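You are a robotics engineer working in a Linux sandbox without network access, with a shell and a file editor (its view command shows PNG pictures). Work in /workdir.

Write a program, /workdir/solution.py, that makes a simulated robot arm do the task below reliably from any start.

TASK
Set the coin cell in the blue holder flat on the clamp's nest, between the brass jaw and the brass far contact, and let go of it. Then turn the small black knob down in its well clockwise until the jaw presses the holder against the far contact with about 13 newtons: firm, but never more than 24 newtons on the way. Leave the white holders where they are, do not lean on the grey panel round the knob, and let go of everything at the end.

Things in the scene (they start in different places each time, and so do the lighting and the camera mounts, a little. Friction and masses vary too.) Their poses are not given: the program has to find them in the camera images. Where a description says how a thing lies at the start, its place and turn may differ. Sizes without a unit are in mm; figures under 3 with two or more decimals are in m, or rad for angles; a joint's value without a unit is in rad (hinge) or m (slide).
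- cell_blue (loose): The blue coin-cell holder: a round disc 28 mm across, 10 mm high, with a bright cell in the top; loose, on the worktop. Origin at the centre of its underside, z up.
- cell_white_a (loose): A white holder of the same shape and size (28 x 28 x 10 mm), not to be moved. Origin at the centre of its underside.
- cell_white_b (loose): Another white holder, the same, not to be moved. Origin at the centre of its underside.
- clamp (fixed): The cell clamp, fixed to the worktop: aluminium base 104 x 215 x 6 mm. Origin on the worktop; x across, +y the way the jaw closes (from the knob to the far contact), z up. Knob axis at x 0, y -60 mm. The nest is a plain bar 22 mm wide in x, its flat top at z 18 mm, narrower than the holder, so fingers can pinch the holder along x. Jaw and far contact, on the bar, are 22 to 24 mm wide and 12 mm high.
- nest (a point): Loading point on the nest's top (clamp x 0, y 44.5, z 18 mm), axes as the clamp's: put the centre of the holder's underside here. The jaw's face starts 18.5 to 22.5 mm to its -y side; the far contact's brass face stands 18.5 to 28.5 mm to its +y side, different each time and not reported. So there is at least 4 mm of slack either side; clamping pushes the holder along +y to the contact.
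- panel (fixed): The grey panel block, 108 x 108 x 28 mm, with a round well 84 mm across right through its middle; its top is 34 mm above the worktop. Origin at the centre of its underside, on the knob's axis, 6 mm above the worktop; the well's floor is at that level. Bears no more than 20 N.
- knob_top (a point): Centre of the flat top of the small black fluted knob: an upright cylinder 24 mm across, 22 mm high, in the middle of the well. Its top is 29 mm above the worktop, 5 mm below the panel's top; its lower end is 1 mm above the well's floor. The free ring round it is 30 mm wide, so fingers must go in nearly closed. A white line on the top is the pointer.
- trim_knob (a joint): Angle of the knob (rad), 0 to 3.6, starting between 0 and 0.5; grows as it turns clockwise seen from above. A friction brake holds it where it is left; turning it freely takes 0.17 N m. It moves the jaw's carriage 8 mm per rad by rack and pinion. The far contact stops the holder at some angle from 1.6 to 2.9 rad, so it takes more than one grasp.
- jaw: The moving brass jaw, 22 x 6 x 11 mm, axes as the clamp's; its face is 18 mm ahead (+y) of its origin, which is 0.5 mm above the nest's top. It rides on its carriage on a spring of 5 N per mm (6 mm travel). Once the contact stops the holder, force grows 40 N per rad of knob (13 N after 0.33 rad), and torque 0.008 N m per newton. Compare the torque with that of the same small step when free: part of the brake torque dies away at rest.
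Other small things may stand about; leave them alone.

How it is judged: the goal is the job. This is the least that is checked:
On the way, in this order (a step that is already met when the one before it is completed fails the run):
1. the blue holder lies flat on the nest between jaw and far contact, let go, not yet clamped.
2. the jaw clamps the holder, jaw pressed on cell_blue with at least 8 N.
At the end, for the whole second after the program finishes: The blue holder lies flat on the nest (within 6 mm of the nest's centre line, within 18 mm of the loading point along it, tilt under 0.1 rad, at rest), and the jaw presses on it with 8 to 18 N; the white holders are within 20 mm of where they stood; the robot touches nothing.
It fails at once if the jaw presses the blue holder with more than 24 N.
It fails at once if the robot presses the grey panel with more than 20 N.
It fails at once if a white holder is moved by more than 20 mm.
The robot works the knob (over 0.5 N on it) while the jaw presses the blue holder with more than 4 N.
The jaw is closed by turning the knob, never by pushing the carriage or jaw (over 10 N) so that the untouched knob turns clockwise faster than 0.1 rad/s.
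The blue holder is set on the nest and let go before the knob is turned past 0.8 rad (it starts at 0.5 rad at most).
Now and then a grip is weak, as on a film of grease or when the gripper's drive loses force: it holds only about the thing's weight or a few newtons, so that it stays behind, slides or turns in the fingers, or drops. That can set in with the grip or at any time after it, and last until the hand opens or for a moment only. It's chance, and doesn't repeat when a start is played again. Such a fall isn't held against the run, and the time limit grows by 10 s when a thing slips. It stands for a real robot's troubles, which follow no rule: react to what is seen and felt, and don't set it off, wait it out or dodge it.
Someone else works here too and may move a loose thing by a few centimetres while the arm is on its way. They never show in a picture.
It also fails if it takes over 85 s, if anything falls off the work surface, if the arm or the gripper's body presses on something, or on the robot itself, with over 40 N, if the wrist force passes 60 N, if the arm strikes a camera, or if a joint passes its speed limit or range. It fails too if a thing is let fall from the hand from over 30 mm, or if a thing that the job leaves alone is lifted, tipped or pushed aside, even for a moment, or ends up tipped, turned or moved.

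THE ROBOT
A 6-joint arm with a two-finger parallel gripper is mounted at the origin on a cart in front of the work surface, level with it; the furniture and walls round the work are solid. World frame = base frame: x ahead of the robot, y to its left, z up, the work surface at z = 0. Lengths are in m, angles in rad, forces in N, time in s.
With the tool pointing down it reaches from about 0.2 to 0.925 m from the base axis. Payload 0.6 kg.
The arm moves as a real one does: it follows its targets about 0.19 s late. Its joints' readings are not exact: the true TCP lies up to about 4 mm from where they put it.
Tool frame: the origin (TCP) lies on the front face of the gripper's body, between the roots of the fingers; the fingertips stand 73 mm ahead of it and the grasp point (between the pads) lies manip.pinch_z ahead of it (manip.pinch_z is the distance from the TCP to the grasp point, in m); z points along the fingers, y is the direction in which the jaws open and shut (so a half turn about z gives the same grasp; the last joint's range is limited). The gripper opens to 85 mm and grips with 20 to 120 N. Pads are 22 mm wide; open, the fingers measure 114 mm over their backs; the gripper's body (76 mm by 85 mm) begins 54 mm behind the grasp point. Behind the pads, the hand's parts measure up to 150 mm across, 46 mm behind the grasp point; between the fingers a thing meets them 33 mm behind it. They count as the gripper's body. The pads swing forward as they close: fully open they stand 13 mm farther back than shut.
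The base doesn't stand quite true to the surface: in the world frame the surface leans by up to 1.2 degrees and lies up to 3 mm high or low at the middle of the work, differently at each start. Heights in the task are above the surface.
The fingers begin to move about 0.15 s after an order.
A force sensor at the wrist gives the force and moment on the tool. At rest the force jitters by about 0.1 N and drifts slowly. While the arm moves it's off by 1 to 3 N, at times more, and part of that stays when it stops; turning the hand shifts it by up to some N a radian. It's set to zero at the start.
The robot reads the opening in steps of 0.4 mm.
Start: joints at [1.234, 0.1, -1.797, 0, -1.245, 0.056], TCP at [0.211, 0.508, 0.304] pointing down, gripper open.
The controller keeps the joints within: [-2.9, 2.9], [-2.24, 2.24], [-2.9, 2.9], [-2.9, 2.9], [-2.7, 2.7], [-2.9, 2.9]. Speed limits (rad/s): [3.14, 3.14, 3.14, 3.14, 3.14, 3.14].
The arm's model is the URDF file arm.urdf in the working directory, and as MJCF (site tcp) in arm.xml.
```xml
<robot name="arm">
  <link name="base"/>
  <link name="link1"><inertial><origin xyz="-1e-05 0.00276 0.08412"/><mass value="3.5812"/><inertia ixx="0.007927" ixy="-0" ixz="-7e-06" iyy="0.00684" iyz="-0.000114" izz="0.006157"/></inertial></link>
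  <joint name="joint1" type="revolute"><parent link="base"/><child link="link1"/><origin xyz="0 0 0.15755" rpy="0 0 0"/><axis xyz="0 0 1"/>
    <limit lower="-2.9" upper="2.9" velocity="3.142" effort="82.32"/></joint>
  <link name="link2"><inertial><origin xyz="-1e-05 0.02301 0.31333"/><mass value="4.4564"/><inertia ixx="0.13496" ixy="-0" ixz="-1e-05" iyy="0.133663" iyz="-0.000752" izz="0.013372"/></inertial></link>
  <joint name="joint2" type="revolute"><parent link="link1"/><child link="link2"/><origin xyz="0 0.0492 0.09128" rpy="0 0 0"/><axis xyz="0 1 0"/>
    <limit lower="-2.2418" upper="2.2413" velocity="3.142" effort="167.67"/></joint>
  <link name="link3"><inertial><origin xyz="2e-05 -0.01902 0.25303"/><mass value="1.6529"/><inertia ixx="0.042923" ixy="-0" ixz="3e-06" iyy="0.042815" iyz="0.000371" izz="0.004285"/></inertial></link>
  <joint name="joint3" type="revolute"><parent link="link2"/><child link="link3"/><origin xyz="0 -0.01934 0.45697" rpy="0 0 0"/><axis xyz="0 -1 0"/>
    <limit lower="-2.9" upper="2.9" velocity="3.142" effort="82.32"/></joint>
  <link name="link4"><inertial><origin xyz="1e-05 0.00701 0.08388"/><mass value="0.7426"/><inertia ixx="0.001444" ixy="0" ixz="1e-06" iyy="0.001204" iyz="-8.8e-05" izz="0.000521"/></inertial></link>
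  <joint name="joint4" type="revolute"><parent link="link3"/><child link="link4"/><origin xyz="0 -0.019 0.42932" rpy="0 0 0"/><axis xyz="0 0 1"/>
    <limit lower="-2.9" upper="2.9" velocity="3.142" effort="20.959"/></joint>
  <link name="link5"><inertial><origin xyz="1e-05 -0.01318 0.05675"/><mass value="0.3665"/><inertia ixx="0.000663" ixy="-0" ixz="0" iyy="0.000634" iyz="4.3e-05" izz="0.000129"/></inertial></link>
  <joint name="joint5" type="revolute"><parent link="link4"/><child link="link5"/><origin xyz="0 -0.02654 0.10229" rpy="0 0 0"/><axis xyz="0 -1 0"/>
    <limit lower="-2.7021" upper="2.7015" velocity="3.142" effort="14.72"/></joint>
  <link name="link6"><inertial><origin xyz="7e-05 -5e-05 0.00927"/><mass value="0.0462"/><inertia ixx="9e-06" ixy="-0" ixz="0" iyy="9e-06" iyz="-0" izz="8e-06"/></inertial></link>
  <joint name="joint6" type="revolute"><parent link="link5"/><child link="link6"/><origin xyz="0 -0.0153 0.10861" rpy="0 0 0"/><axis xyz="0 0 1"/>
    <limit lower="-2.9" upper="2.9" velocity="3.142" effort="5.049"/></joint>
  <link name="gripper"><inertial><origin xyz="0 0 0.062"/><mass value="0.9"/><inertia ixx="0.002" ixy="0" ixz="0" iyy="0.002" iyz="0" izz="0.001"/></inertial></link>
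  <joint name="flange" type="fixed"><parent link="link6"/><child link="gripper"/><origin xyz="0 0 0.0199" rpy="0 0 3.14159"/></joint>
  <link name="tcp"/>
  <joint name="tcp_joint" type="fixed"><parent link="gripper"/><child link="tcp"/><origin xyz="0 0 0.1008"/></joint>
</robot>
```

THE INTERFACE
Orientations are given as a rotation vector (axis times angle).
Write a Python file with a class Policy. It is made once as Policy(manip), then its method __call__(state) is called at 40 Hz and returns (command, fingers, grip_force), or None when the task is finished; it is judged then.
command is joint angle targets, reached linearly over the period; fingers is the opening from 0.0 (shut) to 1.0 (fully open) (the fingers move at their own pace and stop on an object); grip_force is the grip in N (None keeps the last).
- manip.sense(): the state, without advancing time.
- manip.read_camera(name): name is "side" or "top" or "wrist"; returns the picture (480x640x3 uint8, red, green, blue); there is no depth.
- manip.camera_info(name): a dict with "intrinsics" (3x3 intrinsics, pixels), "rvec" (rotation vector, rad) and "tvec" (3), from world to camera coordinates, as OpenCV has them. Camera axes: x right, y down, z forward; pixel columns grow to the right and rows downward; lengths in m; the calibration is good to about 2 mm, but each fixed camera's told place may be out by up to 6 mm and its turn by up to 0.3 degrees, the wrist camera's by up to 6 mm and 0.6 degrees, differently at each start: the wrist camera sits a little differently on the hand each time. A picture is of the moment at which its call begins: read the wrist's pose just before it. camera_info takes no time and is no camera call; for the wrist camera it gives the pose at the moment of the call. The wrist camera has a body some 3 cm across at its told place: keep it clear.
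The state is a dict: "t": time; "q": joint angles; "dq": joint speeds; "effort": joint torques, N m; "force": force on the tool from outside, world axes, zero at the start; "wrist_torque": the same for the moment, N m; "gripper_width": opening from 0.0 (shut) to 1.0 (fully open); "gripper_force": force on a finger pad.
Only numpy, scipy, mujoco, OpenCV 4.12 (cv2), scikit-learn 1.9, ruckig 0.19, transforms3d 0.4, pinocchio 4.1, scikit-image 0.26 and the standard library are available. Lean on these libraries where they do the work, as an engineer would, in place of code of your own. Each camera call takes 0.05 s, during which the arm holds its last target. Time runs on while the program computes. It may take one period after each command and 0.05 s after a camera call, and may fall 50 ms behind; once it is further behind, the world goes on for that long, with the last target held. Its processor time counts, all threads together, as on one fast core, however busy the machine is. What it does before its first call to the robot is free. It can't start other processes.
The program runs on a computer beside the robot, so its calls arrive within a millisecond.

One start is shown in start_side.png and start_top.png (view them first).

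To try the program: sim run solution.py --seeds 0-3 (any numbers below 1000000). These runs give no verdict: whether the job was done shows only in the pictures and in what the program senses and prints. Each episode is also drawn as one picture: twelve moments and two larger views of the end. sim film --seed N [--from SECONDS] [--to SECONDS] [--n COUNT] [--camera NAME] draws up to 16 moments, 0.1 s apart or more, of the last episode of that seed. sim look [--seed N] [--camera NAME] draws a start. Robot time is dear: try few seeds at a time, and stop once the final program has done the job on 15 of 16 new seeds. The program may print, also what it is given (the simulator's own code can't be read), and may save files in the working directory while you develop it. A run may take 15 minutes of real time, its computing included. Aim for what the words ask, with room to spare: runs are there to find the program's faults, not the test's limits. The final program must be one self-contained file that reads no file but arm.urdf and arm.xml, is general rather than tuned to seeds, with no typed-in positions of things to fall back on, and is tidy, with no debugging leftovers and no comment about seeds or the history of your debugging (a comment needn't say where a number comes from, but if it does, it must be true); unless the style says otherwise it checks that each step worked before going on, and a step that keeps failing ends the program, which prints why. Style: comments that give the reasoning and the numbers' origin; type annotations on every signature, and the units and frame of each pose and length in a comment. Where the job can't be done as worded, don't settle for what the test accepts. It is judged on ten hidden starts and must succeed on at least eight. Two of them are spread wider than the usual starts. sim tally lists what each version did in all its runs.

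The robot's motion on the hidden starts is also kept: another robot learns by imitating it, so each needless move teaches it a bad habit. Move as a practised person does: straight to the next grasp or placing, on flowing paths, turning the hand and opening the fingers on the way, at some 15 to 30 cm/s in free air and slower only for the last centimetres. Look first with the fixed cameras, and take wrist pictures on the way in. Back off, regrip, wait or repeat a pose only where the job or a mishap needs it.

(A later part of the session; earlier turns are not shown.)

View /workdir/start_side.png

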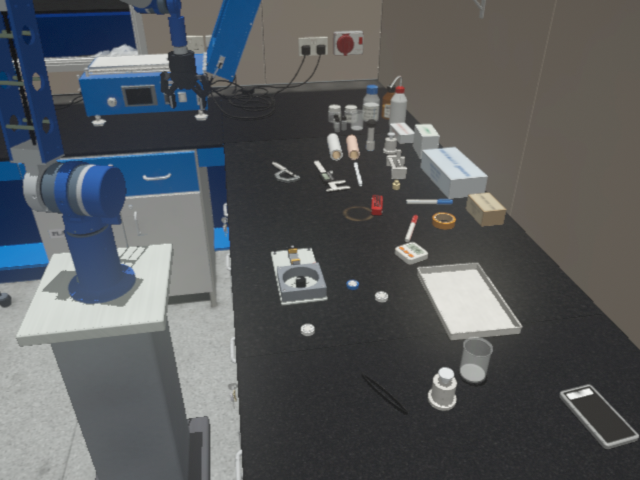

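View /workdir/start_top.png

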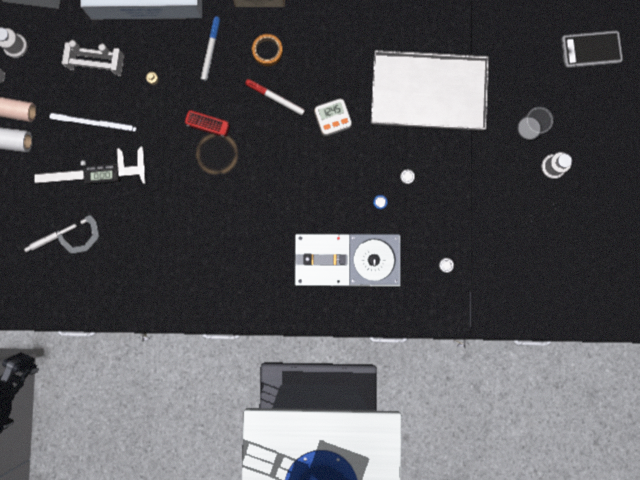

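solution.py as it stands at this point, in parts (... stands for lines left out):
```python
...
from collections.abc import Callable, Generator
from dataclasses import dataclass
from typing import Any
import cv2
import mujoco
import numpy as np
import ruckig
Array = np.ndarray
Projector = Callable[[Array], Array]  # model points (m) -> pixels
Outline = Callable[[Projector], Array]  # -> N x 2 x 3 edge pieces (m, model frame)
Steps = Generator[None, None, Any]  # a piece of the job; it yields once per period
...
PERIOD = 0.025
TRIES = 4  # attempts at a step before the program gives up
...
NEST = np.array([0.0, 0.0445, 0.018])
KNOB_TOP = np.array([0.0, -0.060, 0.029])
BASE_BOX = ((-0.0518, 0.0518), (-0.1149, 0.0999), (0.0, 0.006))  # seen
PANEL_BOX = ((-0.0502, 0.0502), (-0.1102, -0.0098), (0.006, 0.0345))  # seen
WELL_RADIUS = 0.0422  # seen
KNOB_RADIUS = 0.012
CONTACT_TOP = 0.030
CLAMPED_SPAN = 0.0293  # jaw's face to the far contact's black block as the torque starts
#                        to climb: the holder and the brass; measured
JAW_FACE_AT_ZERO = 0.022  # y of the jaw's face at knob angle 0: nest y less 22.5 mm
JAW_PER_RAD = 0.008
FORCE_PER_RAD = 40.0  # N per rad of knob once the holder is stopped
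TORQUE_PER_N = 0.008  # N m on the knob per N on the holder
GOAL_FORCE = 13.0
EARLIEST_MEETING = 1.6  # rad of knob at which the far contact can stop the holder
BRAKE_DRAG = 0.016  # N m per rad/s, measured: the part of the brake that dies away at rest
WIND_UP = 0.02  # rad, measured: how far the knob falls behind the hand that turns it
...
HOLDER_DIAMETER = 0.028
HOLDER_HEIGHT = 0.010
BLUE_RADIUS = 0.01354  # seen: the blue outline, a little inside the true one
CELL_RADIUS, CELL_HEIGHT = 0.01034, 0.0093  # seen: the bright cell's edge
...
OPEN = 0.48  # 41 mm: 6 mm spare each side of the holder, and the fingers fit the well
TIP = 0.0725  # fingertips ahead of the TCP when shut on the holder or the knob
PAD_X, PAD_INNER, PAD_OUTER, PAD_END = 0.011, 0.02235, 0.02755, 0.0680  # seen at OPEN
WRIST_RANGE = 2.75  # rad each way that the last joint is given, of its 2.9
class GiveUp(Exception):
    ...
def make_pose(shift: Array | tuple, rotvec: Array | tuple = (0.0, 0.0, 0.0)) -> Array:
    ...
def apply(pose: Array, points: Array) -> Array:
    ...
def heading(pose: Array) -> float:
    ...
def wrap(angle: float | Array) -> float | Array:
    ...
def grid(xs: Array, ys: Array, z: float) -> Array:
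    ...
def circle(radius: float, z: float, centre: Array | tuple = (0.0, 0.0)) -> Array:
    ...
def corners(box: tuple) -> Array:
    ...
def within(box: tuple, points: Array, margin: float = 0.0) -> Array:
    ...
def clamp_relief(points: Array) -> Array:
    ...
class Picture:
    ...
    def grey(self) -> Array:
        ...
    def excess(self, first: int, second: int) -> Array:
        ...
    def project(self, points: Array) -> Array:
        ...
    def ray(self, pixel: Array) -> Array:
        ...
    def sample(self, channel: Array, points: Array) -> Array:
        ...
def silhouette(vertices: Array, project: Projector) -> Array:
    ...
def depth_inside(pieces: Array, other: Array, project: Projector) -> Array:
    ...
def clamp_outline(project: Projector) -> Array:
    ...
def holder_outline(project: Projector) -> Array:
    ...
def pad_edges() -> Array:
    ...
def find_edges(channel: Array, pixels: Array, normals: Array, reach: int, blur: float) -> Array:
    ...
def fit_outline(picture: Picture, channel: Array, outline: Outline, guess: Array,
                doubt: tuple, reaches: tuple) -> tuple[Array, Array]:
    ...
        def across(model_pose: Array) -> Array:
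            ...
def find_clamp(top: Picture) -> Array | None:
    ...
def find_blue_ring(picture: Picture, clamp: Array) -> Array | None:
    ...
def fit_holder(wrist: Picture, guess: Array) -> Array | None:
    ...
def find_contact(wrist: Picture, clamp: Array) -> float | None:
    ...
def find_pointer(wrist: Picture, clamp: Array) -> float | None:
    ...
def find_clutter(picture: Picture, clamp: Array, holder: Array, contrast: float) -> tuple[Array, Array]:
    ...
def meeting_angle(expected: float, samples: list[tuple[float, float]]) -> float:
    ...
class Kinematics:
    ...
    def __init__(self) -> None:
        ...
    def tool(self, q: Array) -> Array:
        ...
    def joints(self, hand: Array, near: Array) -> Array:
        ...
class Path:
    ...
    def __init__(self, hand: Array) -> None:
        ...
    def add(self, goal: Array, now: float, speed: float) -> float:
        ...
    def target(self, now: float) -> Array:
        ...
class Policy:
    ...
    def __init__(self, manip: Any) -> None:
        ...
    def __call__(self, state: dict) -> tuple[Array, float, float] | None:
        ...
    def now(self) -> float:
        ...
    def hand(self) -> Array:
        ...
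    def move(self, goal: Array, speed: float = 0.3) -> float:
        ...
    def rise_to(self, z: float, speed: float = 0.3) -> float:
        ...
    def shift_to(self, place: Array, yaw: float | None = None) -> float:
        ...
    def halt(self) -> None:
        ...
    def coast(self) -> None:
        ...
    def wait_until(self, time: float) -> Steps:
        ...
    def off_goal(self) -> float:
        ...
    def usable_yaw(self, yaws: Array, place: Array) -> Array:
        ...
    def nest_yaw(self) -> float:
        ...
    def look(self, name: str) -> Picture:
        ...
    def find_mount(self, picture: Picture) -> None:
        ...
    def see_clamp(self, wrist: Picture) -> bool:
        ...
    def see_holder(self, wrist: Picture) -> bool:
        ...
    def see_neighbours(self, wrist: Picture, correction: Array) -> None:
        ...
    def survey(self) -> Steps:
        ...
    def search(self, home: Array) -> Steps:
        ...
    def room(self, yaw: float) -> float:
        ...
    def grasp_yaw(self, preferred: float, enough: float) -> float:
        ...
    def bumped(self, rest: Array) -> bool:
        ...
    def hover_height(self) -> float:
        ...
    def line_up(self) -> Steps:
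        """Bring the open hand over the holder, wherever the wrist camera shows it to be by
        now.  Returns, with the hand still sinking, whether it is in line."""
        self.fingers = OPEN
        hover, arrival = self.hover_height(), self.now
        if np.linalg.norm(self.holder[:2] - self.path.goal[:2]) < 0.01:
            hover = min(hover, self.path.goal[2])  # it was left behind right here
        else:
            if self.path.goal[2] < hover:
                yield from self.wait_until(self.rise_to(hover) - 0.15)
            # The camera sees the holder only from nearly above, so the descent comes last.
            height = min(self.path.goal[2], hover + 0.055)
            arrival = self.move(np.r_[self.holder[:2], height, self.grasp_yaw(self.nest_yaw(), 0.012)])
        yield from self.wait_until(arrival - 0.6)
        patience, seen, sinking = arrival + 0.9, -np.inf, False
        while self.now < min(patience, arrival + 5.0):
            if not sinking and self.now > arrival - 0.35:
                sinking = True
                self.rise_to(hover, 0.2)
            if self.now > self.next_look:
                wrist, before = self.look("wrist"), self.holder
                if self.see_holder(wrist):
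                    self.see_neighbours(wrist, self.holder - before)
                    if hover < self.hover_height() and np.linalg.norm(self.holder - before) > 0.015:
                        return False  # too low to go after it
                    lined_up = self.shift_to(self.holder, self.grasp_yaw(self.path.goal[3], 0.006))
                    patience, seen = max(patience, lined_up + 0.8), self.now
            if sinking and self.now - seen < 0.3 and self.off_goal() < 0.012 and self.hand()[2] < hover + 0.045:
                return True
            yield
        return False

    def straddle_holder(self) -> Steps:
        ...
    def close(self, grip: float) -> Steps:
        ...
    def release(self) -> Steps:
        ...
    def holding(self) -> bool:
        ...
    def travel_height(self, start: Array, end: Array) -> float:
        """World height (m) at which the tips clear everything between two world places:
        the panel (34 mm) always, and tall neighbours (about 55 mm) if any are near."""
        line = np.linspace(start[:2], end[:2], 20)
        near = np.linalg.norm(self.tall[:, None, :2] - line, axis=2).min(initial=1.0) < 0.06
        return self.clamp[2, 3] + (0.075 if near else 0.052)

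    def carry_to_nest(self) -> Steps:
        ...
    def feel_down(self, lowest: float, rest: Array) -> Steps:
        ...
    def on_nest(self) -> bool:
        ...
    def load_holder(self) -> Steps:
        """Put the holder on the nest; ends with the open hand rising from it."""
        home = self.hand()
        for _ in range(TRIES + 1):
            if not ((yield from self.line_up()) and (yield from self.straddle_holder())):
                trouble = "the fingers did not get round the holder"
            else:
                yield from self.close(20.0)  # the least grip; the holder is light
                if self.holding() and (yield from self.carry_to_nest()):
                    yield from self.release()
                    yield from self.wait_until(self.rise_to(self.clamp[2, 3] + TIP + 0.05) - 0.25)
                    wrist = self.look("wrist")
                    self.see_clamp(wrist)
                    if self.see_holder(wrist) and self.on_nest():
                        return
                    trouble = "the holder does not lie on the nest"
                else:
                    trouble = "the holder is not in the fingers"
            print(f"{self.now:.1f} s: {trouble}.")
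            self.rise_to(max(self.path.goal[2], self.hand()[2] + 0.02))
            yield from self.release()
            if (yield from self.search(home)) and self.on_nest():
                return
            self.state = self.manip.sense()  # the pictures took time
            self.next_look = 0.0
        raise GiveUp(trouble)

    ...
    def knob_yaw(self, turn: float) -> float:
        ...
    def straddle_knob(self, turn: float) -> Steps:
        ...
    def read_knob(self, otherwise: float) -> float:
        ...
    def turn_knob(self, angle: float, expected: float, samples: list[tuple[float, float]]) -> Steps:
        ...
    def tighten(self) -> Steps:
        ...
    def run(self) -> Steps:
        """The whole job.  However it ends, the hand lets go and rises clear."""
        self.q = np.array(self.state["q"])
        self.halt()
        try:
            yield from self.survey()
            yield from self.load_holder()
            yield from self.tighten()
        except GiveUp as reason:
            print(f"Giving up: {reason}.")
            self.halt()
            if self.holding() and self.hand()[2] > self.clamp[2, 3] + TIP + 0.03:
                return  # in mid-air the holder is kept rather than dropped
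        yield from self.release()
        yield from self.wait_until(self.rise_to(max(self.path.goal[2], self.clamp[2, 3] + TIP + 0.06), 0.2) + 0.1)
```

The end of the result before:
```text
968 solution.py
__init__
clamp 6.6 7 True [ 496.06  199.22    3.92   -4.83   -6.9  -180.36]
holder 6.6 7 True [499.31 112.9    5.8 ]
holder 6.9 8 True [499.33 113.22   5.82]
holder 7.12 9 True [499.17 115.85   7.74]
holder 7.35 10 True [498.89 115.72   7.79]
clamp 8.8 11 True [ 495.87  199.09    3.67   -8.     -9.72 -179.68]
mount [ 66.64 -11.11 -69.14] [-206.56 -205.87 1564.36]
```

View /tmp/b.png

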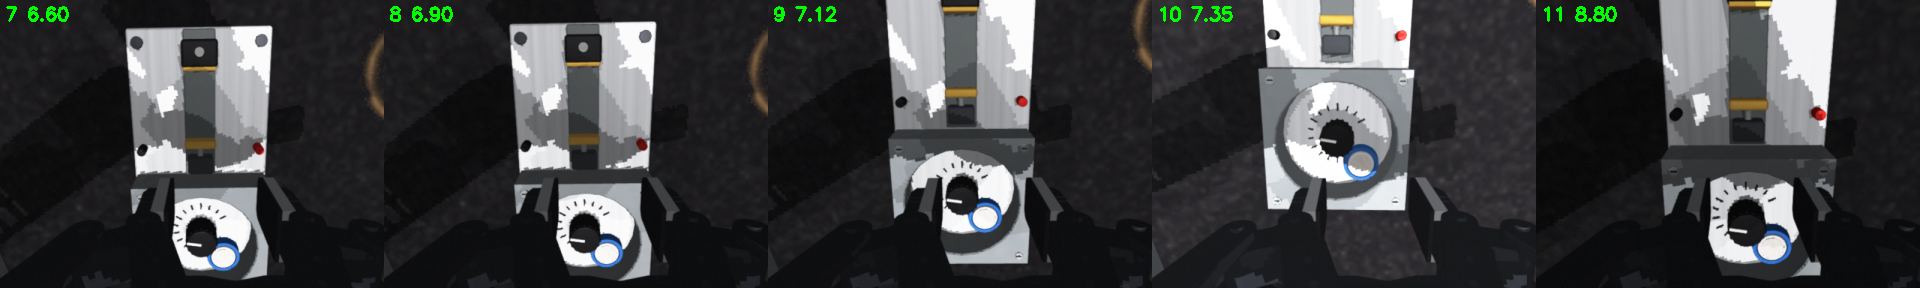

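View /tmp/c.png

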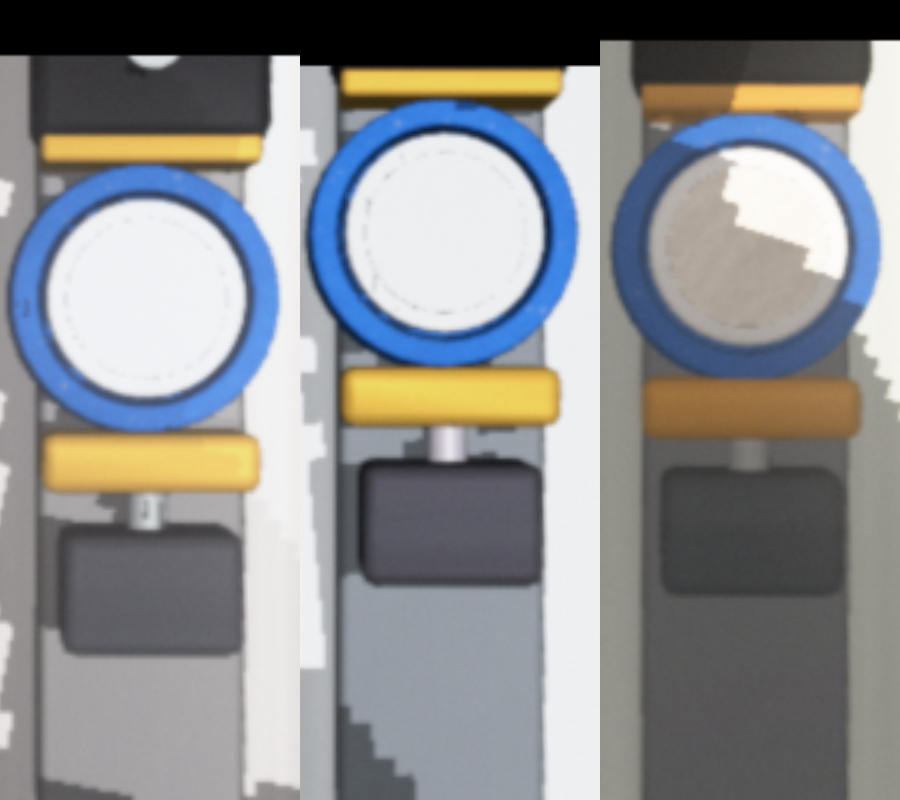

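```bash
cd /workdir; python - <<'E'
s=open('solution.py').read()
def rep(a,b):
    global s
    assert a in s,a; s=s.replace(a,b)
rep("        yield from self.wait_until(self.rise_to(max(self.path.goal[2], self.clamp[2, 3] + TIP + 0.06), 0.2) + 0.1)","        clear = max(self.path.goal[2], self.clamp[2, 3] + TIP + 0.06)  # tips 26 mm above the panel\n        yield from self.wait_until(self.rise_to(clear, 0.2) + 0.1)")
rep("""            if sinking and self.now - seen < 0.3 and self.off_goal() < 0.012 and self.hand()[2] < hover + 0.045:
""","""            nearly_down = sinking and self.hand()[2] < hover + 0.045
            if nearly_down and self.now - seen < 0.3 and self.off_goal() < 0.012:
""")
rep("""CLAMPED_SPAN = 0.0293  # jaw's face to the far contact's black block as the torque starts
#                        to climb: the holder and the brass; measured
""","""CLAMPED_SPAN = 0.0293  # measured: jaw's face to the contact's black block as the force starts
""")
rep("self.rise_to(self.clamp[2, 3] + TIP + 0.05) - 0.25)\n","self.rise_to(self.clamp[2, 3] + TIP + 0.05) - 0.25)\n")
rep("""                    yield from self.release()
                    yield from self.wait_until(self.rise_to(self.clamp""","""                    yield from self.release()
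                    # Check it on the way up to 16 mm above the panel, which comes next.
                    yield from self.wait_until(self.rise_to(self.clamp""")
rep('''World height (m) at which the tips clear everything between two world places:''','''World height (m) at which the holder clears everything between two world places:''')
open('solution.py','w').write(s)
E
sed -n '1,/^class Policy/p' solution.py
```

```text
"""Load the blue coin-cell holder into the clamp and tighten the jaw to about 13 N.

The top camera gives rough places.  On the way in, the wrist camera finds its own
mount from the finger pads and then fits the outlines of the holder and the clamp.
The knob is turned in one grasp: the far contact's place says where the jaw will meet
the holder, the wrist torque says where it did, and the pointer checks the result.

Units are m, rad, N and s unless said otherwise.  A "pose" is a 4x4 matrix that takes a
thing's own coordinates to the frame named.  A "hand pose" is (x, y, z, yaw) of the TCP
in the world frame with the fingers pointing down; yaw is the heading of the tool's x.
"""
from collections.abc import Callable, Generator
from dataclasses import dataclass
from typing import Any

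import cv2
import mujoco
import numpy as np
import ruckig

Array = np.ndarray
Projector = Callable[[Array], Array]  # model points (m) -> pixels
Outline = Callable[[Projector], Array]  # -> N x 2 x 3 edge pieces (m, model frame)
Steps = Generator[None, None, Any]  # a piece of the job; it yields once per period

cv2.setNumThreads(1)  # all threads' processor time counts, and the pictures are small

PERIOD = 0.025
TRIES = 4  # attempts at a step before the program gives up

# The clamp, in its own frame (m).  From the task, except where marked "seen": those were
# measured in wrist pictures.
NEST = np.array([0.0, 0.0445, 0.018])
KNOB_TOP = np.array([0.0, -0.060, 0.029])
BASE_BOX = ((-0.0518, 0.0518), (-0.1149, 0.0999), (0.0, 0.006))  # seen
PANEL_BOX = ((-0.0502, 0.0502), (-0.1102, -0.0098), (0.006, 0.0345))  # seen
WELL_RADIUS = 0.0422  # seen
KNOB_RADIUS = 0.012
CONTACT_TOP = 0.030
CLAMPED_SPAN = 0.0293  # measured: jaw's face to the contact's black block as the force starts
JAW_FACE_AT_ZERO = 0.022  # y of the jaw's face at knob angle 0: nest y less 22.5 mm
JAW_PER_RAD = 0.008
FORCE_PER_RAD = 40.0  # N per rad of knob once the holder is stopped
TORQUE_PER_N = 0.008  # N m on the knob per N on the holder
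GOAL_FORCE = 13.0
EARLIEST_MEETING = 1.6  # rad of knob at which the far contact can stop the holder
BRAKE_DRAG = 0.016  # N m per rad/s, measured: the part of the brake that dies away at rest
WIND_UP = 0.02  # rad, measured: how far the knob falls behind the hand that turns it

# The holder, in its own frame (m).
HOLDER_DIAMETER = 0.028
HOLDER_HEIGHT = 0.010
BLUE_RADIUS = 0.01354  # seen: the blue outline, a little inside the true one
CELL_RADIUS, CELL_HEIGHT = 0.01034, 0.0093  # seen: the bright cell's edge

# The hand, in the tool frame (m).
OPEN = 0.48  # 41 mm: 6 mm spare each side of the holder, and the fingers fit the well
TIP = 0.0725  # fingertips ahead of the TCP when shut on the holder or the knob
PAD_X, PAD_INNER, PAD_OUTER, PAD_END = 0.011, 0.02235, 0.02755, 0.0680  # seen at OPEN
WRIST_RANGE = 2.75  # rad each way that the last joint is given, of its 2.9


class GiveUp(Exception):
    """A step has failed for good; the text says why."""


# ----------------------------------------------------------------------------- geometry

def make_pose(shift: Array | tuple, rotvec: Array | tuple = (0.0, 0.0, 0.0)) -> Array:
    """Pose from a shift (m) and a rotation vector (rad)."""
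    pose = np.eye(4)
    pose[:3, :3] = cv2.Rodrigues(np.array(rotvec, float))[0]
    pose[:3, 3] = np.ravel(shift)
    return pose


def apply(pose: Array, points: Array) -> Array:
    """Points (..., 3; m) of a thing's own frame, in the frame its pose is given in."""
    return points @ pose[:3, :3].T + pose[:3, 3]


def heading(pose: Array) -> float:
    """Direction (rad) of a pose's x axis in the xy plane."""
    return float(np.arctan2(pose[1, 0], pose[0, 0]))


def wrap(angle: float | Array) -> float | Array:
    """The same angle within -pi..pi."""
    return (angle + np.pi) % (2 * np.pi) - np.pi


def grid(xs: Array, ys: Array, z: float) -> Array:
    """Level grid of points (m): rows follow ys, columns follow xs."""
    x, y = np.meshgrid(xs, ys)
    return np.dstack([x, y, np.full_like(x, z)])


def circle(radius: float, z: float, centre: Array | tuple = (0.0, 0.0)) -> Array:
    """Points (m) on a level circle."""
    a = np.linspace(0, 2 * np.pi, 48, endpoint=False)
    return np.c_[centre[0] + radius * np.cos(a), centre[1] + radius * np.sin(a), np.full(48, z)]


def corners(box: tuple) -> Array:
    """The corners (m) of a box given as its ranges in x, y and z."""
    return np.array([(x, y, z) for x in box[0] for y in box[1] for z in box[2]])


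def within(box: tuple, points: Array, margin: float = 0.0) -> Array:
    """Which points (m) lie over a box's footprint, widened by margin (m)."""
    (x0, x1), (y0, y1) = box[:2]
    x, y = points[..., 0], points[..., 1]
    return (x > x0 - margin) & (x < x1 + margin) & (y > y0 - margin) & (y < y1 + margin)


def clamp_relief(points: Array) -> Array:
    """Height (m) of the clamp's top under points given in the clamp's frame."""
    x, y = points[..., 0], points[..., 1]
    from_knob = np.hypot(x, y - KNOB_TOP[1])
    on_bar = within(BASE_BOX, points) & (abs(x) < 0.012) & (y > PANEL_BOX[1][1])
    in_nest = abs(y - NEST[1]) < 0.0185
    return np.select(
        [from_knob < KNOB_RADIUS, from_knob < WELL_RADIUS, within(PANEL_BOX, points),
         on_bar & in_nest, on_bar, within(BASE_BOX, points)],
        [KNOB_TOP[2], 0.006, 0.034, NEST[2], CONTACT_TOP, 0.006], 0.0)


# ------------------------------------------------------------------------------- vision

@dataclass
class Picture:
    """A camera picture with what is needed to measure in it."""
    rgb: Array
    intrinsics: Array  # pixels
    camera: Array  # the camera's pose in the world frame
    blur: float = 0.0  # pixels that the camera's motion may have smeared it by

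    def grey(self) -> Array:
        return cv2.cvtColor(self.rgb, cv2.COLOR_RGB2GRAY).astype(np.float32)

    def excess(self, first: int, second: int) -> Array:
        """How far one colour channel exceeds another; zero on white, grey and black."""
        return cv2.subtract(self.rgb[..., first], self.rgb[..., second]).astype(np.float32)

    def project(self, points: Array) -> Array:
        """Pixels of world points (m)."""
        seen = apply(np.linalg.inv(self.camera), points) @ self.intrinsics.T
        return seen[..., :2] / np.maximum(seen[..., 2:], 1e-3)

    def ray(self, pixel: Array) -> Array:
        """World direction through a pixel, scaled to unit depth."""
        return self.camera[:3, :3] @ np.linalg.solve(self.intrinsics, [*pixel, 1.0])

    def sample(self, channel: Array, points: Array) -> Array:
        """A channel's values at a grid of world points (m); zero outside the picture."""
        return cv2.remap(channel, self.project(points).astype(np.float32), None, cv2.INTER_LINEAR)


def silhouette(vertices: Array, project: Projector) -> Array:
    """Edge pieces, some 6 pixels long, round a convex solid that is brighter than its
    surroundings.  (A piece runs with the brighter side on its right in the picture.)"""
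    pixels = project(vertices)
    hull = cv2.convexHull(pixels.astype(np.float32), returnPoints=False).ravel()
    after = np.roll(hull, -1)
    counts = (np.linalg.norm(pixels[after] - pixels[hull], axis=1) / 6).clip(1, 60).astype(int)
    strides = np.repeat((vertices[after] - vertices[hull]) / counts[:, None], counts, axis=0)
    ends = vertices[hull[0]] + strides.cumsum(axis=0)
    return np.stack([ends - strides, ends], axis=1)


def depth_inside(pieces: Array, other: Array, project: Projector) -> Array:
    """How far (pixels) each piece lies inside another silhouette; negative outside."""
    polygon = project(other[:, 0]).astype(np.float32)
    return np.array([cv2.pointPolygonTest(polygon, tuple(p), True)
                     for p in project(pieces.mean(axis=1))])


def clamp_outline(project: Projector) -> Array:
    """The clamp against the dark worktop, the part of the well's floor that shows, and the
    black knob on it."""
    base, panel = (silhouette(corners(box), project) for box in (BASE_BOX, PANEL_BOX))
    floor, rim = (silhouette(circle(WELL_RADIUS, z, KNOB_TOP), project) for z in PANEL_BOX[2])
    knob = silhouette(np.vstack([circle(KNOB_RADIUS, z, KNOB_TOP) for z in (0.007, KNOB_TOP[2])]), project)
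    return np.concatenate([knob[depth_inside(knob, rim, project) > 2, ::-1],
                           base[depth_inside(base, panel, project) < -1],
                           panel[depth_inside(panel, base, project) < -1],
                           floor[depth_inside(floor, rim, project) > 0],
                           rim[depth_inside(rim, floor, project) > 0]])


def holder_outline(project: Projector) -> Array:
    """The holder's blue ring, outside and inside, so that blur does not bias its size."""
    body = np.vstack([circle(BLUE_RADIUS, 0.0), circle(BLUE_RADIUS, HOLDER_HEIGHT)])
    cell = silhouette(circle(CELL_RADIUS, CELL_HEIGHT), project)
    return np.concatenate([silhouette(body, project), cell[:, ::-1]])


def pad_edges() -> Array:
    """Edge pieces (m, tool frame) of the pads' grey sides, which face the wrist camera."""
    root = PAD_END - 0.030
    pieces = []
    for left, right in ((-PAD_OUTER, -PAD_INNER), (PAD_INNER, PAD_OUTER)):
        for a, b in (((left, root), (left, PAD_END - 0.002)),
                     ((left + 0.001, PAD_END), (right - 0.001, PAD_END)),
                     ((right, PAD_END - 0.002), (right, root))):
            stops = np.linspace((PAD_X, *a), (PAD_X, *b), 11)
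            pieces.append(np.stack([stops[:-1], stops[1:]], axis=1))
    return np.concatenate(pieces)


def find_edges(channel: Array, pixels: Array, normals: Array, reach: int, blur: float) -> Array:
    """Offset (pixels) along each normal to the dark-to-bright step; NaN if there is none."""
    half = 5 + int(blur)  # half-pixel samples to each side of a step that belong to it
    along = np.arange(-2 * reach - half, 2 * reach + half + 1) / 2
    spots = pixels[:, None] + along[:, None] * normals[:, None]
    values = cv2.remap(channel, spots.astype(np.float32), None, cv2.INTER_LINEAR, borderValue=np.nan)
    # Steps are ranked as ratios, so an outline in shade counts as much as one in light.
    level = np.log(values[:, half - 2:2 - half] + 20)
    step = np.nan_to_num(level[:, 4:] - level[:, :-4])
    offsets, rows = along[half:-half], np.arange(len(pixels))
    if reach > 8:
        # A long search meets other edges too: keep to the shift that suits most of them.
        shifts = grid(*[np.arange(-reach, reach + 1, 2.0)] * 2, 0.0)[..., :2].reshape(-1, 2)
        column = np.rint((shifts @ normals.T + reach) * 2).astype(int).clip(0, len(offsets) - 1)
        shift = shifts[step.clip(0, 0.6)[rows, column].sum(axis=1).argmax()]
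        step = step * (abs(offsets - (normals @ shift)[:, None]) < 5 + blur / 2)
    # The ratio peaks on the dark side of a blurred step; the edge is the middle of the rise.
    rise = np.nan_to_num(np.diff(values, axis=1)).clip(0) ** 2 + 1e-9
    offset = offsets[step.argmax(axis=1)]
    for _ in range(2):
        weight = rise * (abs(along[1:] - 0.25 - offset[:, None]) < half / 2)
        offset = weight @ (along[1:] - 0.25) / weight.sum(axis=1)
    return np.where(step.max(axis=1) > 0.2, offset, np.nan)


def fit_outline(picture: Picture, channel: Array, outline: Outline, guess: Array,
                doubt: tuple, reaches: tuple) -> tuple[Array, Array]:
    """Move a model from its guessed world pose until its outline lies on the picture's.

    doubt is the guess's standard error along (m) and about (rad) the model's axes;
    reaches are the search lengths (pixels), pass by pass.  Returns the world pose and, for
    each edge piece in view, whether the picture confirms it.
    """
    change, stiffness = np.zeros(6), np.diag(1 / np.square(doubt))
    pose = guess
    for reach in reaches:
        pieces = outline(lambda points: picture.project(apply(pose, points)))
        ends = picture.project(apply(pose, pieces))
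        in_view = ((ends > 0) & (ends < channel.shape[::-1])).all(axis=(1, 2))
        if in_view.sum() < 30:
            return guess, np.zeros(1, bool)
        ends, points = ends[in_view], pieces[in_view].mean(axis=1)
        normals = (ends[:, 1] - ends[:, 0]) @ [[0, 1], [-1, 0]]
        normals /= np.linalg.norm(normals, axis=1, keepdims=True) + 1e-9

        def across(model_pose: Array) -> Array:
            return (picture.project(apply(model_pose, points)) * normals).sum(axis=1)

        start = across(pose)
        offsets = find_edges(channel, picture.project(apply(pose, points)), normals, reach, picture.blur)
        found, goal = np.isfinite(offsets), start + np.nan_to_num(offsets)
        slope = np.stack([across(pose @ make_pose(d[:3], d[3:])) - start
                          for d in 1e-5 * np.eye(6)], axis=1) / 1e-5
        # Gauss-Newton; the Cauchy weights narrow to shed shadows and covered stretches.
        for width in np.geomspace(reach, max(0.6, reach / 10) + picture.blur / 20, 4):
            error = goal - across(pose)
            weighted = slope.T * (found / (1 + (error / width) ** 2))
            change += np.linalg.solve(weighted @ slope + stiffness, weighted @ error - stiffness @ change)
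            pose = guess @ make_pose(change[:3], change[3:])
        confirmed = found & (abs(goal - across(pose)) < 1.0 + picture.blur / 10)
    # Edges that all run one way would let the model lie anywhere along them.
    pinned = np.linalg.eigvalsh(normals[confirmed].T @ normals[confirmed])[0] > 10
    return pose, confirmed & pinned


def find_clamp(top: Picture) -> Array | None:
    """The clamp's world pose from the top camera, by matching a drawing of it."""
    pitch = 0.004  # m per cell of the drawing and of the plan of the worktop
    relief = clamp_relief(grid(np.arange(-16, 17) * pitch, np.arange(-31, 32) * pitch, 0.0))
    # The worktop and the knob are dark, bare aluminium is bright, the rest is grey.
    drawing = np.select([np.isin(relief, (0.0, KNOB_TOP[2])), relief == 0.006], [0.0, 1.0], 0.6)
    grey, table = top.grey(), grid(*[np.arange(-0.48, 0.48, pitch)] * 2, 0.015)
    smooth, best, guess = cv2.blur(grey, (3, 3)), 0.0, np.eye(4)
    for yaw in np.radians(np.arange(0, 180, 10)):
        points = apply(make_pose((0.55, 0.0, 0.0), (0, 0, yaw)), table)  # round the middle of the reach
        plan = top.sample(smooth, points)
        for turn, shape in ((0.0, drawing), (np.pi, drawing[::-1, ::-1])):
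            match = cv2.matchTemplate(plan, shape.astype(np.float32), cv2.TM_CCOEFF_NORMED)
            _, score, _, (column, row) = cv2.minMaxLoc(match)
            if score > best:
                best, guess = score, make_pose(points[row + 31, column + 16] * (1, 1, 0), (0, 0, yaw + turn))
    pose, confirmed = fit_outline(top, grey, clamp_outline, guess,
                                  (0.01, 0.01, 1e-4, 1e-4, 1e-4, 0.1), (6, 3, 2))
    return pose if confirmed.mean() > 0.45 else None


def find_blue_ring(picture: Picture, clamp: Array) -> Array | None:
    """Rough world position (m) of the holder's underside: a blue patch of the right size
    with the cell in its middle, within reach.  clamp is the clamp's world pose."""
    # Most of a picture is neutral, which gives the light's tint.  The test is lenient, as
    # exposure for the dark worktop can wash the ring out to a pale cyan.
    usual = np.median(picture.rgb[::16, ::16], axis=(0, 1)) + 1
    tint = max(1.0, usual[2] / usual[0])
    mask = (cv2.addWeighted(picture.rgb[..., 2], 0.84, picture.rgb[..., 0], -tint, 0) > 12).astype(np.uint8)
    mask = cv2.morphologyEx(mask, cv2.MORPH_CLOSE, np.ones((3, 3), np.uint8))
    eye, candidates = picture.camera[:3, 3], []
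    for contour in cv2.findContours(mask, cv2.RETR_EXTERNAL, cv2.CHAIN_APPROX_NONE)[0]:
        centre, radius = cv2.minEnclosingCircle(contour)
        if radius < 4 or cv2.contourArea(cv2.convexHull(contour)) < 0.5 * np.pi * radius ** 2:
            continue
        ray = picture.ray(centre)
        depth = (clamp[2, 3] + HOLDER_HEIGHT / 2 - eye[2]) / ray[2]
        support = float(clamp_relief(apply(np.linalg.inv(clamp), eye + depth * ray)))
        depth += support / ray[2]
        place = eye + depth * ray - (0, 0, HOLDER_HEIGHT / 2)
        size = 2 * radius * depth / picture.intrinsics[0, 0] / HOLDER_DIAMETER
        middle = cv2.getRectSubPix(picture.rgb, (int(radius / 2) + 1,) * 2, centre).reshape(-1, 3)
        red, _, blue = middle[middle[:, 0].argmax()]
        has_cell = red * tint > max(60, 0.75 * blue)
        if has_cell and 0.75 < size < 1.5 and 0.25 < np.hypot(*place[:2]) < 0.85:
            candidates.append((abs(size - 1), tuple(place)))
    return np.array(min(candidates)[1]) if candidates else None


def fit_holder(wrist: Picture, guess: Array) -> Array | None:
    """World position (m) of the holder's underside, refined in a wrist picture."""
    pose, confirmed = fit_outline(wrist, wrist.excess(2, 0), holder_outline, make_pose(guess),
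                                  (0.01, 0.01, 0.02, 1e-4, 1e-4, 1e-4), (12, 5, 3))
    return pose[:3, 3] if confirmed.mean() > 0.5 else None


def find_contact(wrist: Picture, clamp: Array) -> float | None:
    """y (m, clamp frame) of the line on the far contact's top where the brass meets the
    black block.  Unlike the brass face, that line looks the same from every side."""
    ys = np.arange(0.062, 0.080, 0.0001)
    strip = apply(clamp, grid(np.linspace(-0.007, 0.007, 15), ys, CONTACT_TOP))
    pixels = wrist.project(strip)
    if not ((pixels > 0) & (pixels < wrist.rgb.shape[1::-1])).all():
        return None
    brass = wrist.sample(wrist.excess(0, 2), strip).mean(axis=1)
    line = float(ys[np.flatnonzero(brass > brass.max() / 2).max(initial=0)])
    return line if brass.max() > 30 and ys[20] < line < ys[-20] else None


def find_pointer(wrist: Picture, clamp: Array) -> float | None:
    """The knob's angle (rad), zero with the white line along the clamp's -x.  It is read
    from the line's direction, which a small error in the knob's place does not change."""
    disc = grid(*[np.arange(-0.0102, 0.0102, 0.00015)] * 2, 0.0)
    light = wrist.sample(wrist.grey(), apply(clamp, KNOB_TOP + disc))
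    on_top = np.linalg.norm(disc, axis=2) < 0.0102
    black, white = np.percentile(light[on_top], (50, 99))
    # The geometric mean keeps a stretch of the line that lies in shade.
    marked = on_top & (light > np.sqrt((black + 10) * (white + 10)))
    count, labels, stats, _ = cv2.connectedComponentsWithStats(marked.astype(np.uint8))
    if count < 2 or stats[1:, cv2.CC_STAT_AREA].max() < 200:
        return None
    line = disc[labels == 1 + stats[1:, cv2.CC_STAT_AREA].argmax()][:, :2]
    spread, axes = np.linalg.eigh(np.cov(line.T))
    if spread[1] < 6 * spread[0]:
        return None
    x, y = axes[:, 1] * np.sign(axes[:, 1] @ line.mean(axis=0))
    return float(wrap(np.arctan2(y, -x) - 1.8) + 1.8)


def find_clutter(picture: Picture, clamp: Array, holder: Array, contrast: float) -> tuple[Array, Array]:
    """World points (m) of things near the holder and the clamp that are contrast times as
    bright as the worktop: the white holders, which are low, and the rest, taken as tall."""
    pitch = 0.002
    span = np.stack([holder, clamp[:3, 3]])
    points = grid(*(np.arange(span[:, i].min() - 0.12, span[:, i].max() + 0.12, pitch) for i in (0, 1)),
                  clamp[2, 3] + HOLDER_HEIGHT)
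    grey = picture.grey()
    for box in (BASE_BOX, PANEL_BOX):
        wider = corners(np.add(box, [(-0.007, 0.007), (-0.007, 0.007), (0, 0)]))
        cv2.fillConvexPoly(grey, cv2.convexHull(picture.project(apply(clamp, wider)).astype(np.int32)), 0)
    plan = picture.sample(grey, points)
    worktop = np.percentile(plan[plan > 0], 40) if plan.any() else 0.0
    taken = (plan > min(contrast * (worktop + 6), 200)) & (np.linalg.norm(points - holder, axis=2) > 0.022)
    _, labels, stats, _ = cv2.connectedComponentsWithStats(taken.astype(np.uint8))
    white = (abs((stats[:, 2:4] - 1) * pitch - HOLDER_DIAMETER) < 0.006).all(axis=1)
    speck = stats[:, cv2.CC_STAT_AREA] < 8
    return points[taken & white[labels]], points[taken & ~(white | speck)[labels]]


# -------------------------------------------------------------------------------- touch

def meeting_angle(expected: float, samples: list[tuple[float, float]]) -> float:
    """The knob angle (rad) at which the far contact stops the holder.

    samples are (knob angle, wrist torque in N m) while turning.  The torque is level up to
    the meeting and then climbs at a known rate, so fitting that bend needs neither the
    brake's torque nor the sensor's zero.  Until the bend shows, the angle expected from
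    the pictures decides; if it fails to show, the estimate moves on ahead of the knob.
    """
    if not samples:
        return expected
    angles, torques = np.array(samples).T
    recent = angles > angles.max() - 0.75  # short, as the sensor's zero shifts with the turn
    candidates = np.arange(1.3, 3.4, 0.005)
    brake = torques[recent] - TORQUE_PER_N * FORCE_PER_RAD * (angles[recent] - candidates[:, None]).clip(0)
    # 0.008 N m covers the jitter (0.005) and drift; the pictures are trusted to 0.08 rad.
    cost = brake.var(axis=1) * recent.sum() / 0.008 ** 2 + ((candidates - expected) / 0.08) ** 2
    return float(candidates[cost.argmin()])


# ------------------------------------------------------------------------------- motion

class Kinematics:
    """Forward and inverse kinematics of the arm's model."""

    def __init__(self) -> None:
        self.model = mujoco.MjModel.from_xml_path("arm.xml")
        self.data = mujoco.MjData(self.model)

    def tool(self, q: Array) -> Array:
        """The tool's world pose at joint angles q."""
        self.data.qpos[:] = q
        mujoco.mj_kinematics(self.model, self.data)
        pose = np.eye(4)
        pose[:3, :3], pose[:3, 3] = self.data.site_xmat[0].reshape(3, 3), self.data.site_xpos[0]
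        return pose

    def joints(self, hand: Array, near: Array) -> Array:
        """Joint angles for a hand pose, by Newton steps from nearby angles."""
        c, s = np.cos(hand[3]), np.sin(hand[3])
        wanted = np.array([[c, s, 0], [s, -c, 0], [0, 0, -1]])
        q, jacobian = near.copy(), np.zeros((6, 6))
        for _ in range(3):
            pose = self.tool(q)
            mujoco.mj_comPos(self.model, self.data)
            mujoco.mj_jacSite(self.model, self.data, jacobian[:3], jacobian[3:], 0)
            turn = cv2.Rodrigues(wanted @ pose[:3, :3].T)[0].ravel()
            q += np.linalg.solve(jacobian, np.r_[hand[:3] - pose[:3, 3], turn])
        return q


class Path:
    """The hand's path as a sum of straight, jerk-limited strokes.  Strokes may overlap in
    time, which rounds the corners and blends in corrections without a stop."""

    def __init__(self, hand: Array) -> None:
        self.goal = hand.copy()  # hand pose at which the strokes end
        self.end = 0.0  # time at which they end
        self.strokes: list[tuple[float, Array, ruckig.Trajectory]] = []

    def add(self, goal: Array, now: float, speed: float) -> float:
        """Start a stroke that takes the path's end to a hand pose; returns its duration."""
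        delta = goal - self.goal
        # A turn counts as travel on a 0.2 m lever: 1.5 rad/s at full speed.
        length = max(np.linalg.norm(delta[:3]), 0.2 * abs(delta[3]), 1e-4)
        limits, profile = ruckig.InputParameter(1), ruckig.Trajectory(1)
        limits.current_position, limits.target_position = [0.0], [1.0]
        limits.max_velocity = [speed / length]
        # Slow strokes also brake gently, so the last centimetre of a descent is the slowest.
        limits.max_acceleration, limits.max_jerk = [3 * speed / length], [6.0 / length]
        ruckig.Ruckig(1).calculate(limits, profile)
        self.strokes.append((now, delta, profile))
        self.goal, self.end = goal.copy(), max(self.end, now + profile.duration)
        return profile.duration

    def target(self, now: float) -> Array:
        """Hand pose to command.  It leads by 0.08 s, which takes out the slowest part of
        the arm's measured lag, so that the hand does not creep at the end of a stroke."""
        self.strokes = [s for s in self.strokes if now < s[0] + s[2].duration]
        hand = self.goal.copy()
        for start, delta, profile in self.strokes:
            (done,), (rate,), _ = profile.at_time(now - start)
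            hand -= delta * (1 - done - 0.08 * rate)
        return hand


# ------------------------------------------------------------------------------ the job

class Policy:
```

```bash
cd /workdir; python - <<'E'
s=open('solution.py').read()
def rep(a,b):
    global s
    assert a in s,a; s=s.replace(a,b)
rep("        self.end = 0.0  # time at which they end\n","")
rep("        self.goal, self.end = goal.copy(), max(self.end, now + profile.duration)\n","        self.goal = goal.copy()\n")
rep("points: Array, margin: float = 0.0)","points: Array)"); rep("footprint, widened by margin (m).","footprint.")
rep("(x > x0 - margin) & (x < x1 + margin) & (y > y0 - margin) & (y < y1 + margin)","(x > x0) & (x < x1) & (y > y0) & (y < y1)")
rep("The holder's blue ring, outside and inside, so that blur does not bias its size.","The holder's blue ring, by its outer edge and by its inner one round the cell.")
rep("    def grey(self) -> Array:\n",'    def grey(self) -> Array:\n        """Brightness, 0 to 255."""\n')
rep("# The holder, in its own frame (m).","# The holder, in its own frame (m); likewise.")
rep("# The hand, in the tool frame (m).","# The hand, in the tool frame (m); likewise.")
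rep("PAD_X, PAD_INNER, PAD_OUTER, PAD_END = 0.011, 0.02235, 0.02755, 0.0680  # seen at OPEN","# The pads' grey sides at OPEN: their plane's x, then (seen) their edges' y and their tips' z.\nPAD_X, PAD_INNER, PAD_OUTER, PAD_END = 0.011, 0.02235, 0.02755, 0.0680")
rep("JAW_PER_RAD = 0.008\n","JAW_PER_RAD = 0.008  # m of carriage travel per rad of knob\n")
rep("GOAL_FORCE = 13.0\n","GOAL_FORCE = 13.0  # N\n")
rep("PERIOD = 0.025\n","PERIOD = 0.025  # s between calls\n")
open('solution.py','w').write(s)
E
grep -n "path.end\|\.end\b" solution.py; sim run solution.py --seeds 100-107
```

```text
seed 100: ran (14.38 s, 0.06 s of it while the program computed)
  peaks (forces smoothed over 0.04 s; joint_speed as a share of its limit): {'wrist_N': 9.18, 'joint_speed': 0.43}
  printed:
    12.0 s: the jaw presses with about 12.6 N.
seed 101: ran (15.62 s)
  peaks (forces smoothed over 0.04 s; joint_speed as a share of its limit): {'wrist_N': 7.66, 'joint_speed': 0.43}
  printed:
    13.2 s: the jaw presses with about 12.8 N.
seed 102: ran (14.65 s, 0.05 s of it while the program computed)
  peaks (forces smoothed over 0.04 s; joint_speed as a share of its limit): {'wrist_N': 10.72, 'joint_speed': 0.43}; upsets: ['cell_blue was moved 26 mm at 2.1 s']
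  printed:
    12.3 s: the jaw presses with about 13.1 N.
seed 103: ran (14.7 s)
  peaks (forces smoothed over 0.04 s; joint_speed as a share of its limit): {'wrist_N': 10.03, 'joint_speed': 0.43}; upsets: ['cell_blue was moved 18 mm at 2.2 s']
  printed:
    12.3 s: the jaw presses with about 13.1 N.
seed 104: ran (14.35 s)
  peaks (forces smoothed over 0.04 s; joint_speed as a share of its limit): {'wrist_N': 7.17, 'joint_speed': 0.43}
  printed:
    12.0 s: the jaw presses with about 12.7 N.
seed 105: ran (14.7 s, 0.05 s of it while the program computed)
  peaks (forces smoothed over 0.04 s; joint_speed as a share of its limit): {'wrist_N': 7.5, 'joint_speed': 0.43}; upsets: ['cell_blue was moved 29 mm at 2.4 s']
  printed:
    12.3 s: the jaw presses with about 13.2 N.
seed 106: ran (14.57 s, 0.05 s of it while the program computed)
  peaks (forces smoothed over 0.04 s; joint_speed as a share of its limit): {'wrist_N': 7.97, 'joint_speed': 0.43}
  printed:
    12.2 s: the jaw presses with about 12.9 N.
seed 107: ran (15.07 s, 0.05 s of it while the program computed)
  peaks (forces smoothed over 0.04 s; joint_speed as a share of its limit): {'wrist_N': 11.28, 'joint_speed': 0.43}
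  printed:
    12.7 s: the jaw presses with about 13.0 N.
seed 100 drawn, picture: /workdir/pics/film_24_100.png
seed 101 drawn, picture: /workdir/pics/film_24_101.png
seed 102 drawn, picture: /workdir/pics/film_24_102.png
seed 103 drawn, picture: /workdir/pics/film_24_103.png
seed 104 drawn, picture: /workdir/pics/film_24_104.png
seed 105 drawn, picture: /workdir/pics/film_24_105.png
seed 106 drawn, picture: /workdir/pics/film_24_106.png
seed 107 drawn, picture: /workdir/pics/film_24_107.png
8 run
```

View /workdir/pics/film_24_102.png

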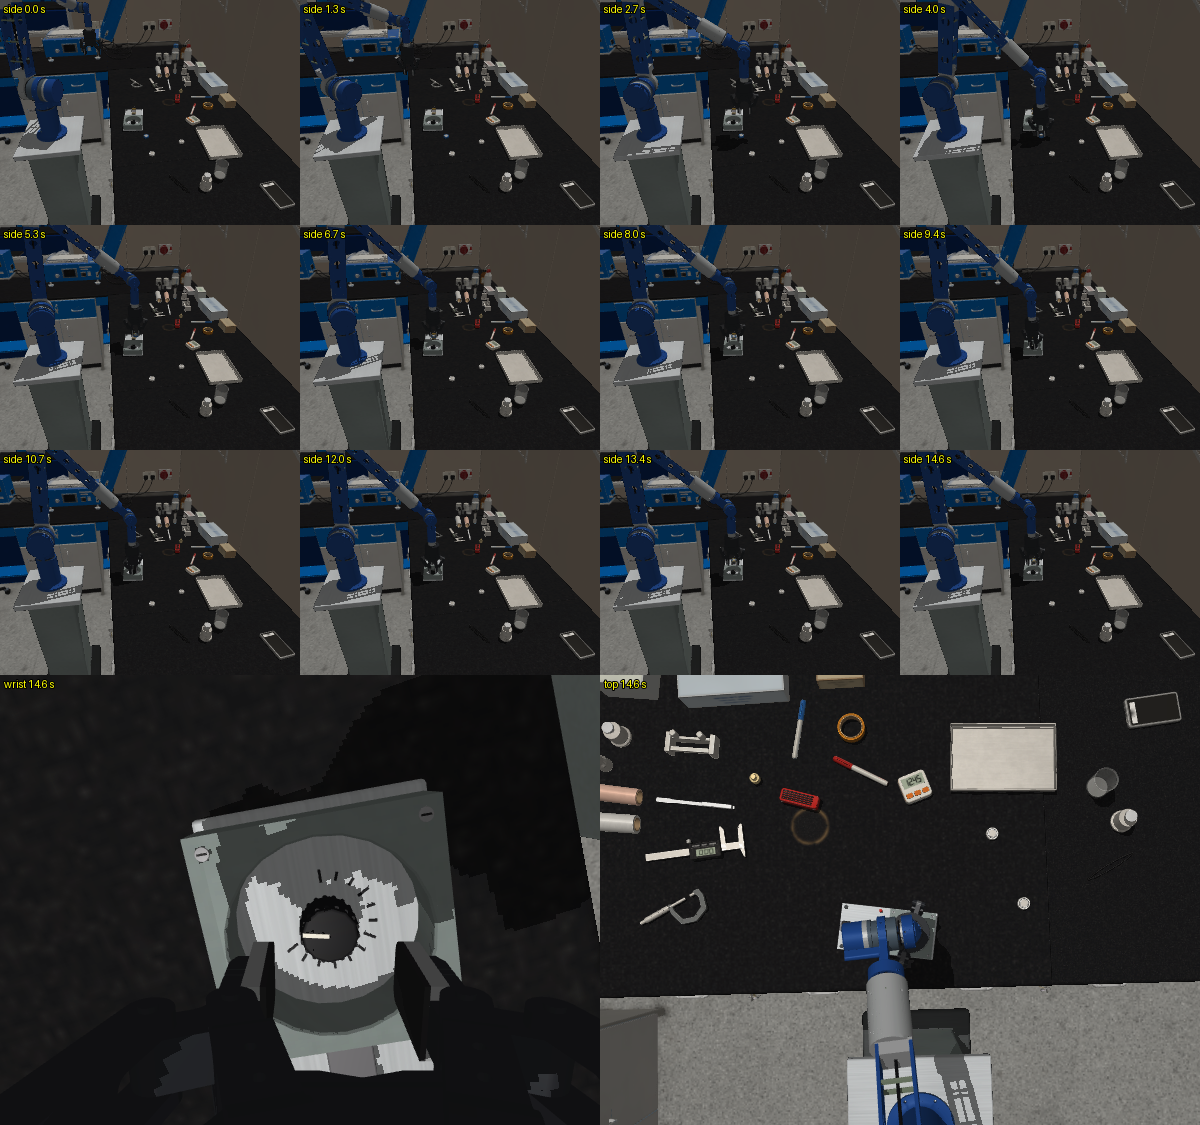

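```bash
cd /workdir; sim run solution.py --seeds 108-115 | grep -v drawn; sim tally
```

```text
seed 108: ran (14.82 s, 0.05 s of it while the program computed)
  peaks (forces smoothed over 0.04 s; joint_speed as a share of its limit): {'wrist_N': 6.82, 'joint_speed': 0.43}; upsets: ['cell_blue was moved 27 mm at 2.2 s']
  printed:
    12.4 s: the jaw presses with about 12.9 N.
seed 109: ran (14.41 s, 0.06 s of it while the program computed)
  peaks (forces smoothed over 0.04 s; joint_speed as a share of its limit): {'wrist_N': 7.51, 'joint_speed': 0.43}
  printed:
    12.0 s: the jaw presses with about 13.0 N.
seed 110: ran (15.38 s, 0.06 s of it while the program computed)
  peaks (forces smoothed over 0.04 s; joint_speed as a share of its limit): {'wrist_N': 8.59, 'joint_speed': 0.42}
  printed:
    13.0 s: the jaw presses with about 12.8 N.
seed 111: ran (16.32 s, 0.05 s of it while the program computed)
  peaks (forces smoothed over 0.04 s; joint_speed as a share of its limit): {'wrist_N': 10.1, 'joint_speed': 0.43}
  printed:
    4.3 s: the holder is not in the fingers.
    13.9 s: the jaw presses with about 12.9 N.
seed 112: ran (14.92 s)
  peaks (forces smoothed over 0.04 s; joint_speed as a share of its limit): {'wrist_N': 6.49, 'joint_speed': 0.43}
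  printed:
    12.6 s: the jaw presses with about 12.9 N.
seed 113: ran (13.6 s)
  peaks (forces smoothed over 0.04 s; joint_speed as a share of its limit): {'wrist_N': 7.08, 'joint_speed': 0.42}
  printed:
    11.2 s: the jaw presses with about 13.0 N.
seed 114: ran (14.9 s)
  peaks (forces smoothed over 0.04 s; joint_speed as a share of its limit): {'wrist_N': 8.97, 'joint_speed': 0.43}
  printed:
    12.5 s: the jaw presses with about 12.9 N.
seed 115: ran (15.73 s, 0.06 s of it while the program computed)
  peaks (forces smoothed over 0.04 s; joint_speed as a share of its limit): {'wrist_N': 8.42, 'joint_speed': 0.43}
  printed:
    13.4 s: the jaw presses with about 12.7 N.
8 run
version 1, dev/p0.py: 2 runs, on seeds 0-1; peak wrist force 0 N, highest fall 0 mm, largest shift of a thing to be left alone 0 mm
version 2, dev/p1.py: 1 runs, on seeds 0; peak wrist force 9 N, highest fall 0 mm, largest shift of a thing to be left alone 0 mm
version 3, dev/rec.py: 1 runs, on seeds 0; peak wrist force 9 N, highest fall 0 mm, largest shift of a thing to be left alone 0 mm
version 4, dev/rec.py: 3 runs, on seeds 1-2,11; peak wrist force 10 N, highest fall 0 mm, largest shift of a thing to be left alone 0 mm
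version 5, dev/rec.py: 4 runs, on seeds 1,3-5; peak wrist force 8 N, highest fall 0 mm, largest shift of a thing to be left alone 0 mm
version 6, dev/rec.py: 3 runs, on seeds 1,5-6; peak wrist force 8 N, highest fall 23 mm, largest shift of a thing to be left alone 0 mm
version 7, dev/rec.py: 2 runs, on seeds 7,9; peak wrist force 8 N, highest fall 32 mm, largest shift of a thing to be left alone 0 mm
version 8, solution.py as it stands: 16 runs, on seeds 100-115; peak wrist force 11 N, highest fall 0 mm, largest shift of a thing to be left alone 0 mm
```

```bash
cd /workdir; python - <<'E'
import ast
t=ast.parse(open('solution.py').read())
print([f.name for f in ast.walk(t) if isinstance(f,ast.FunctionDef) and (f.returns is None or any(a.annotation is None for a in f.args.args if a.arg!='self'))])
E
grep -n -i "seed\|debug\|open(\|pickle\|dev/" solution.py; rm -rf dev __pycache__; ls; sim tally | tail -1
```

```text
[]
arm.urdf
arm.xml
pics
solution.py
start_side.png
start_top.png
version 8, solution.py as it stands: 16 runs, on seeds 100-115; peak wrist force 11 N, highest fall 0 mm, largest shift of a thing to be left alone 0 mm
```

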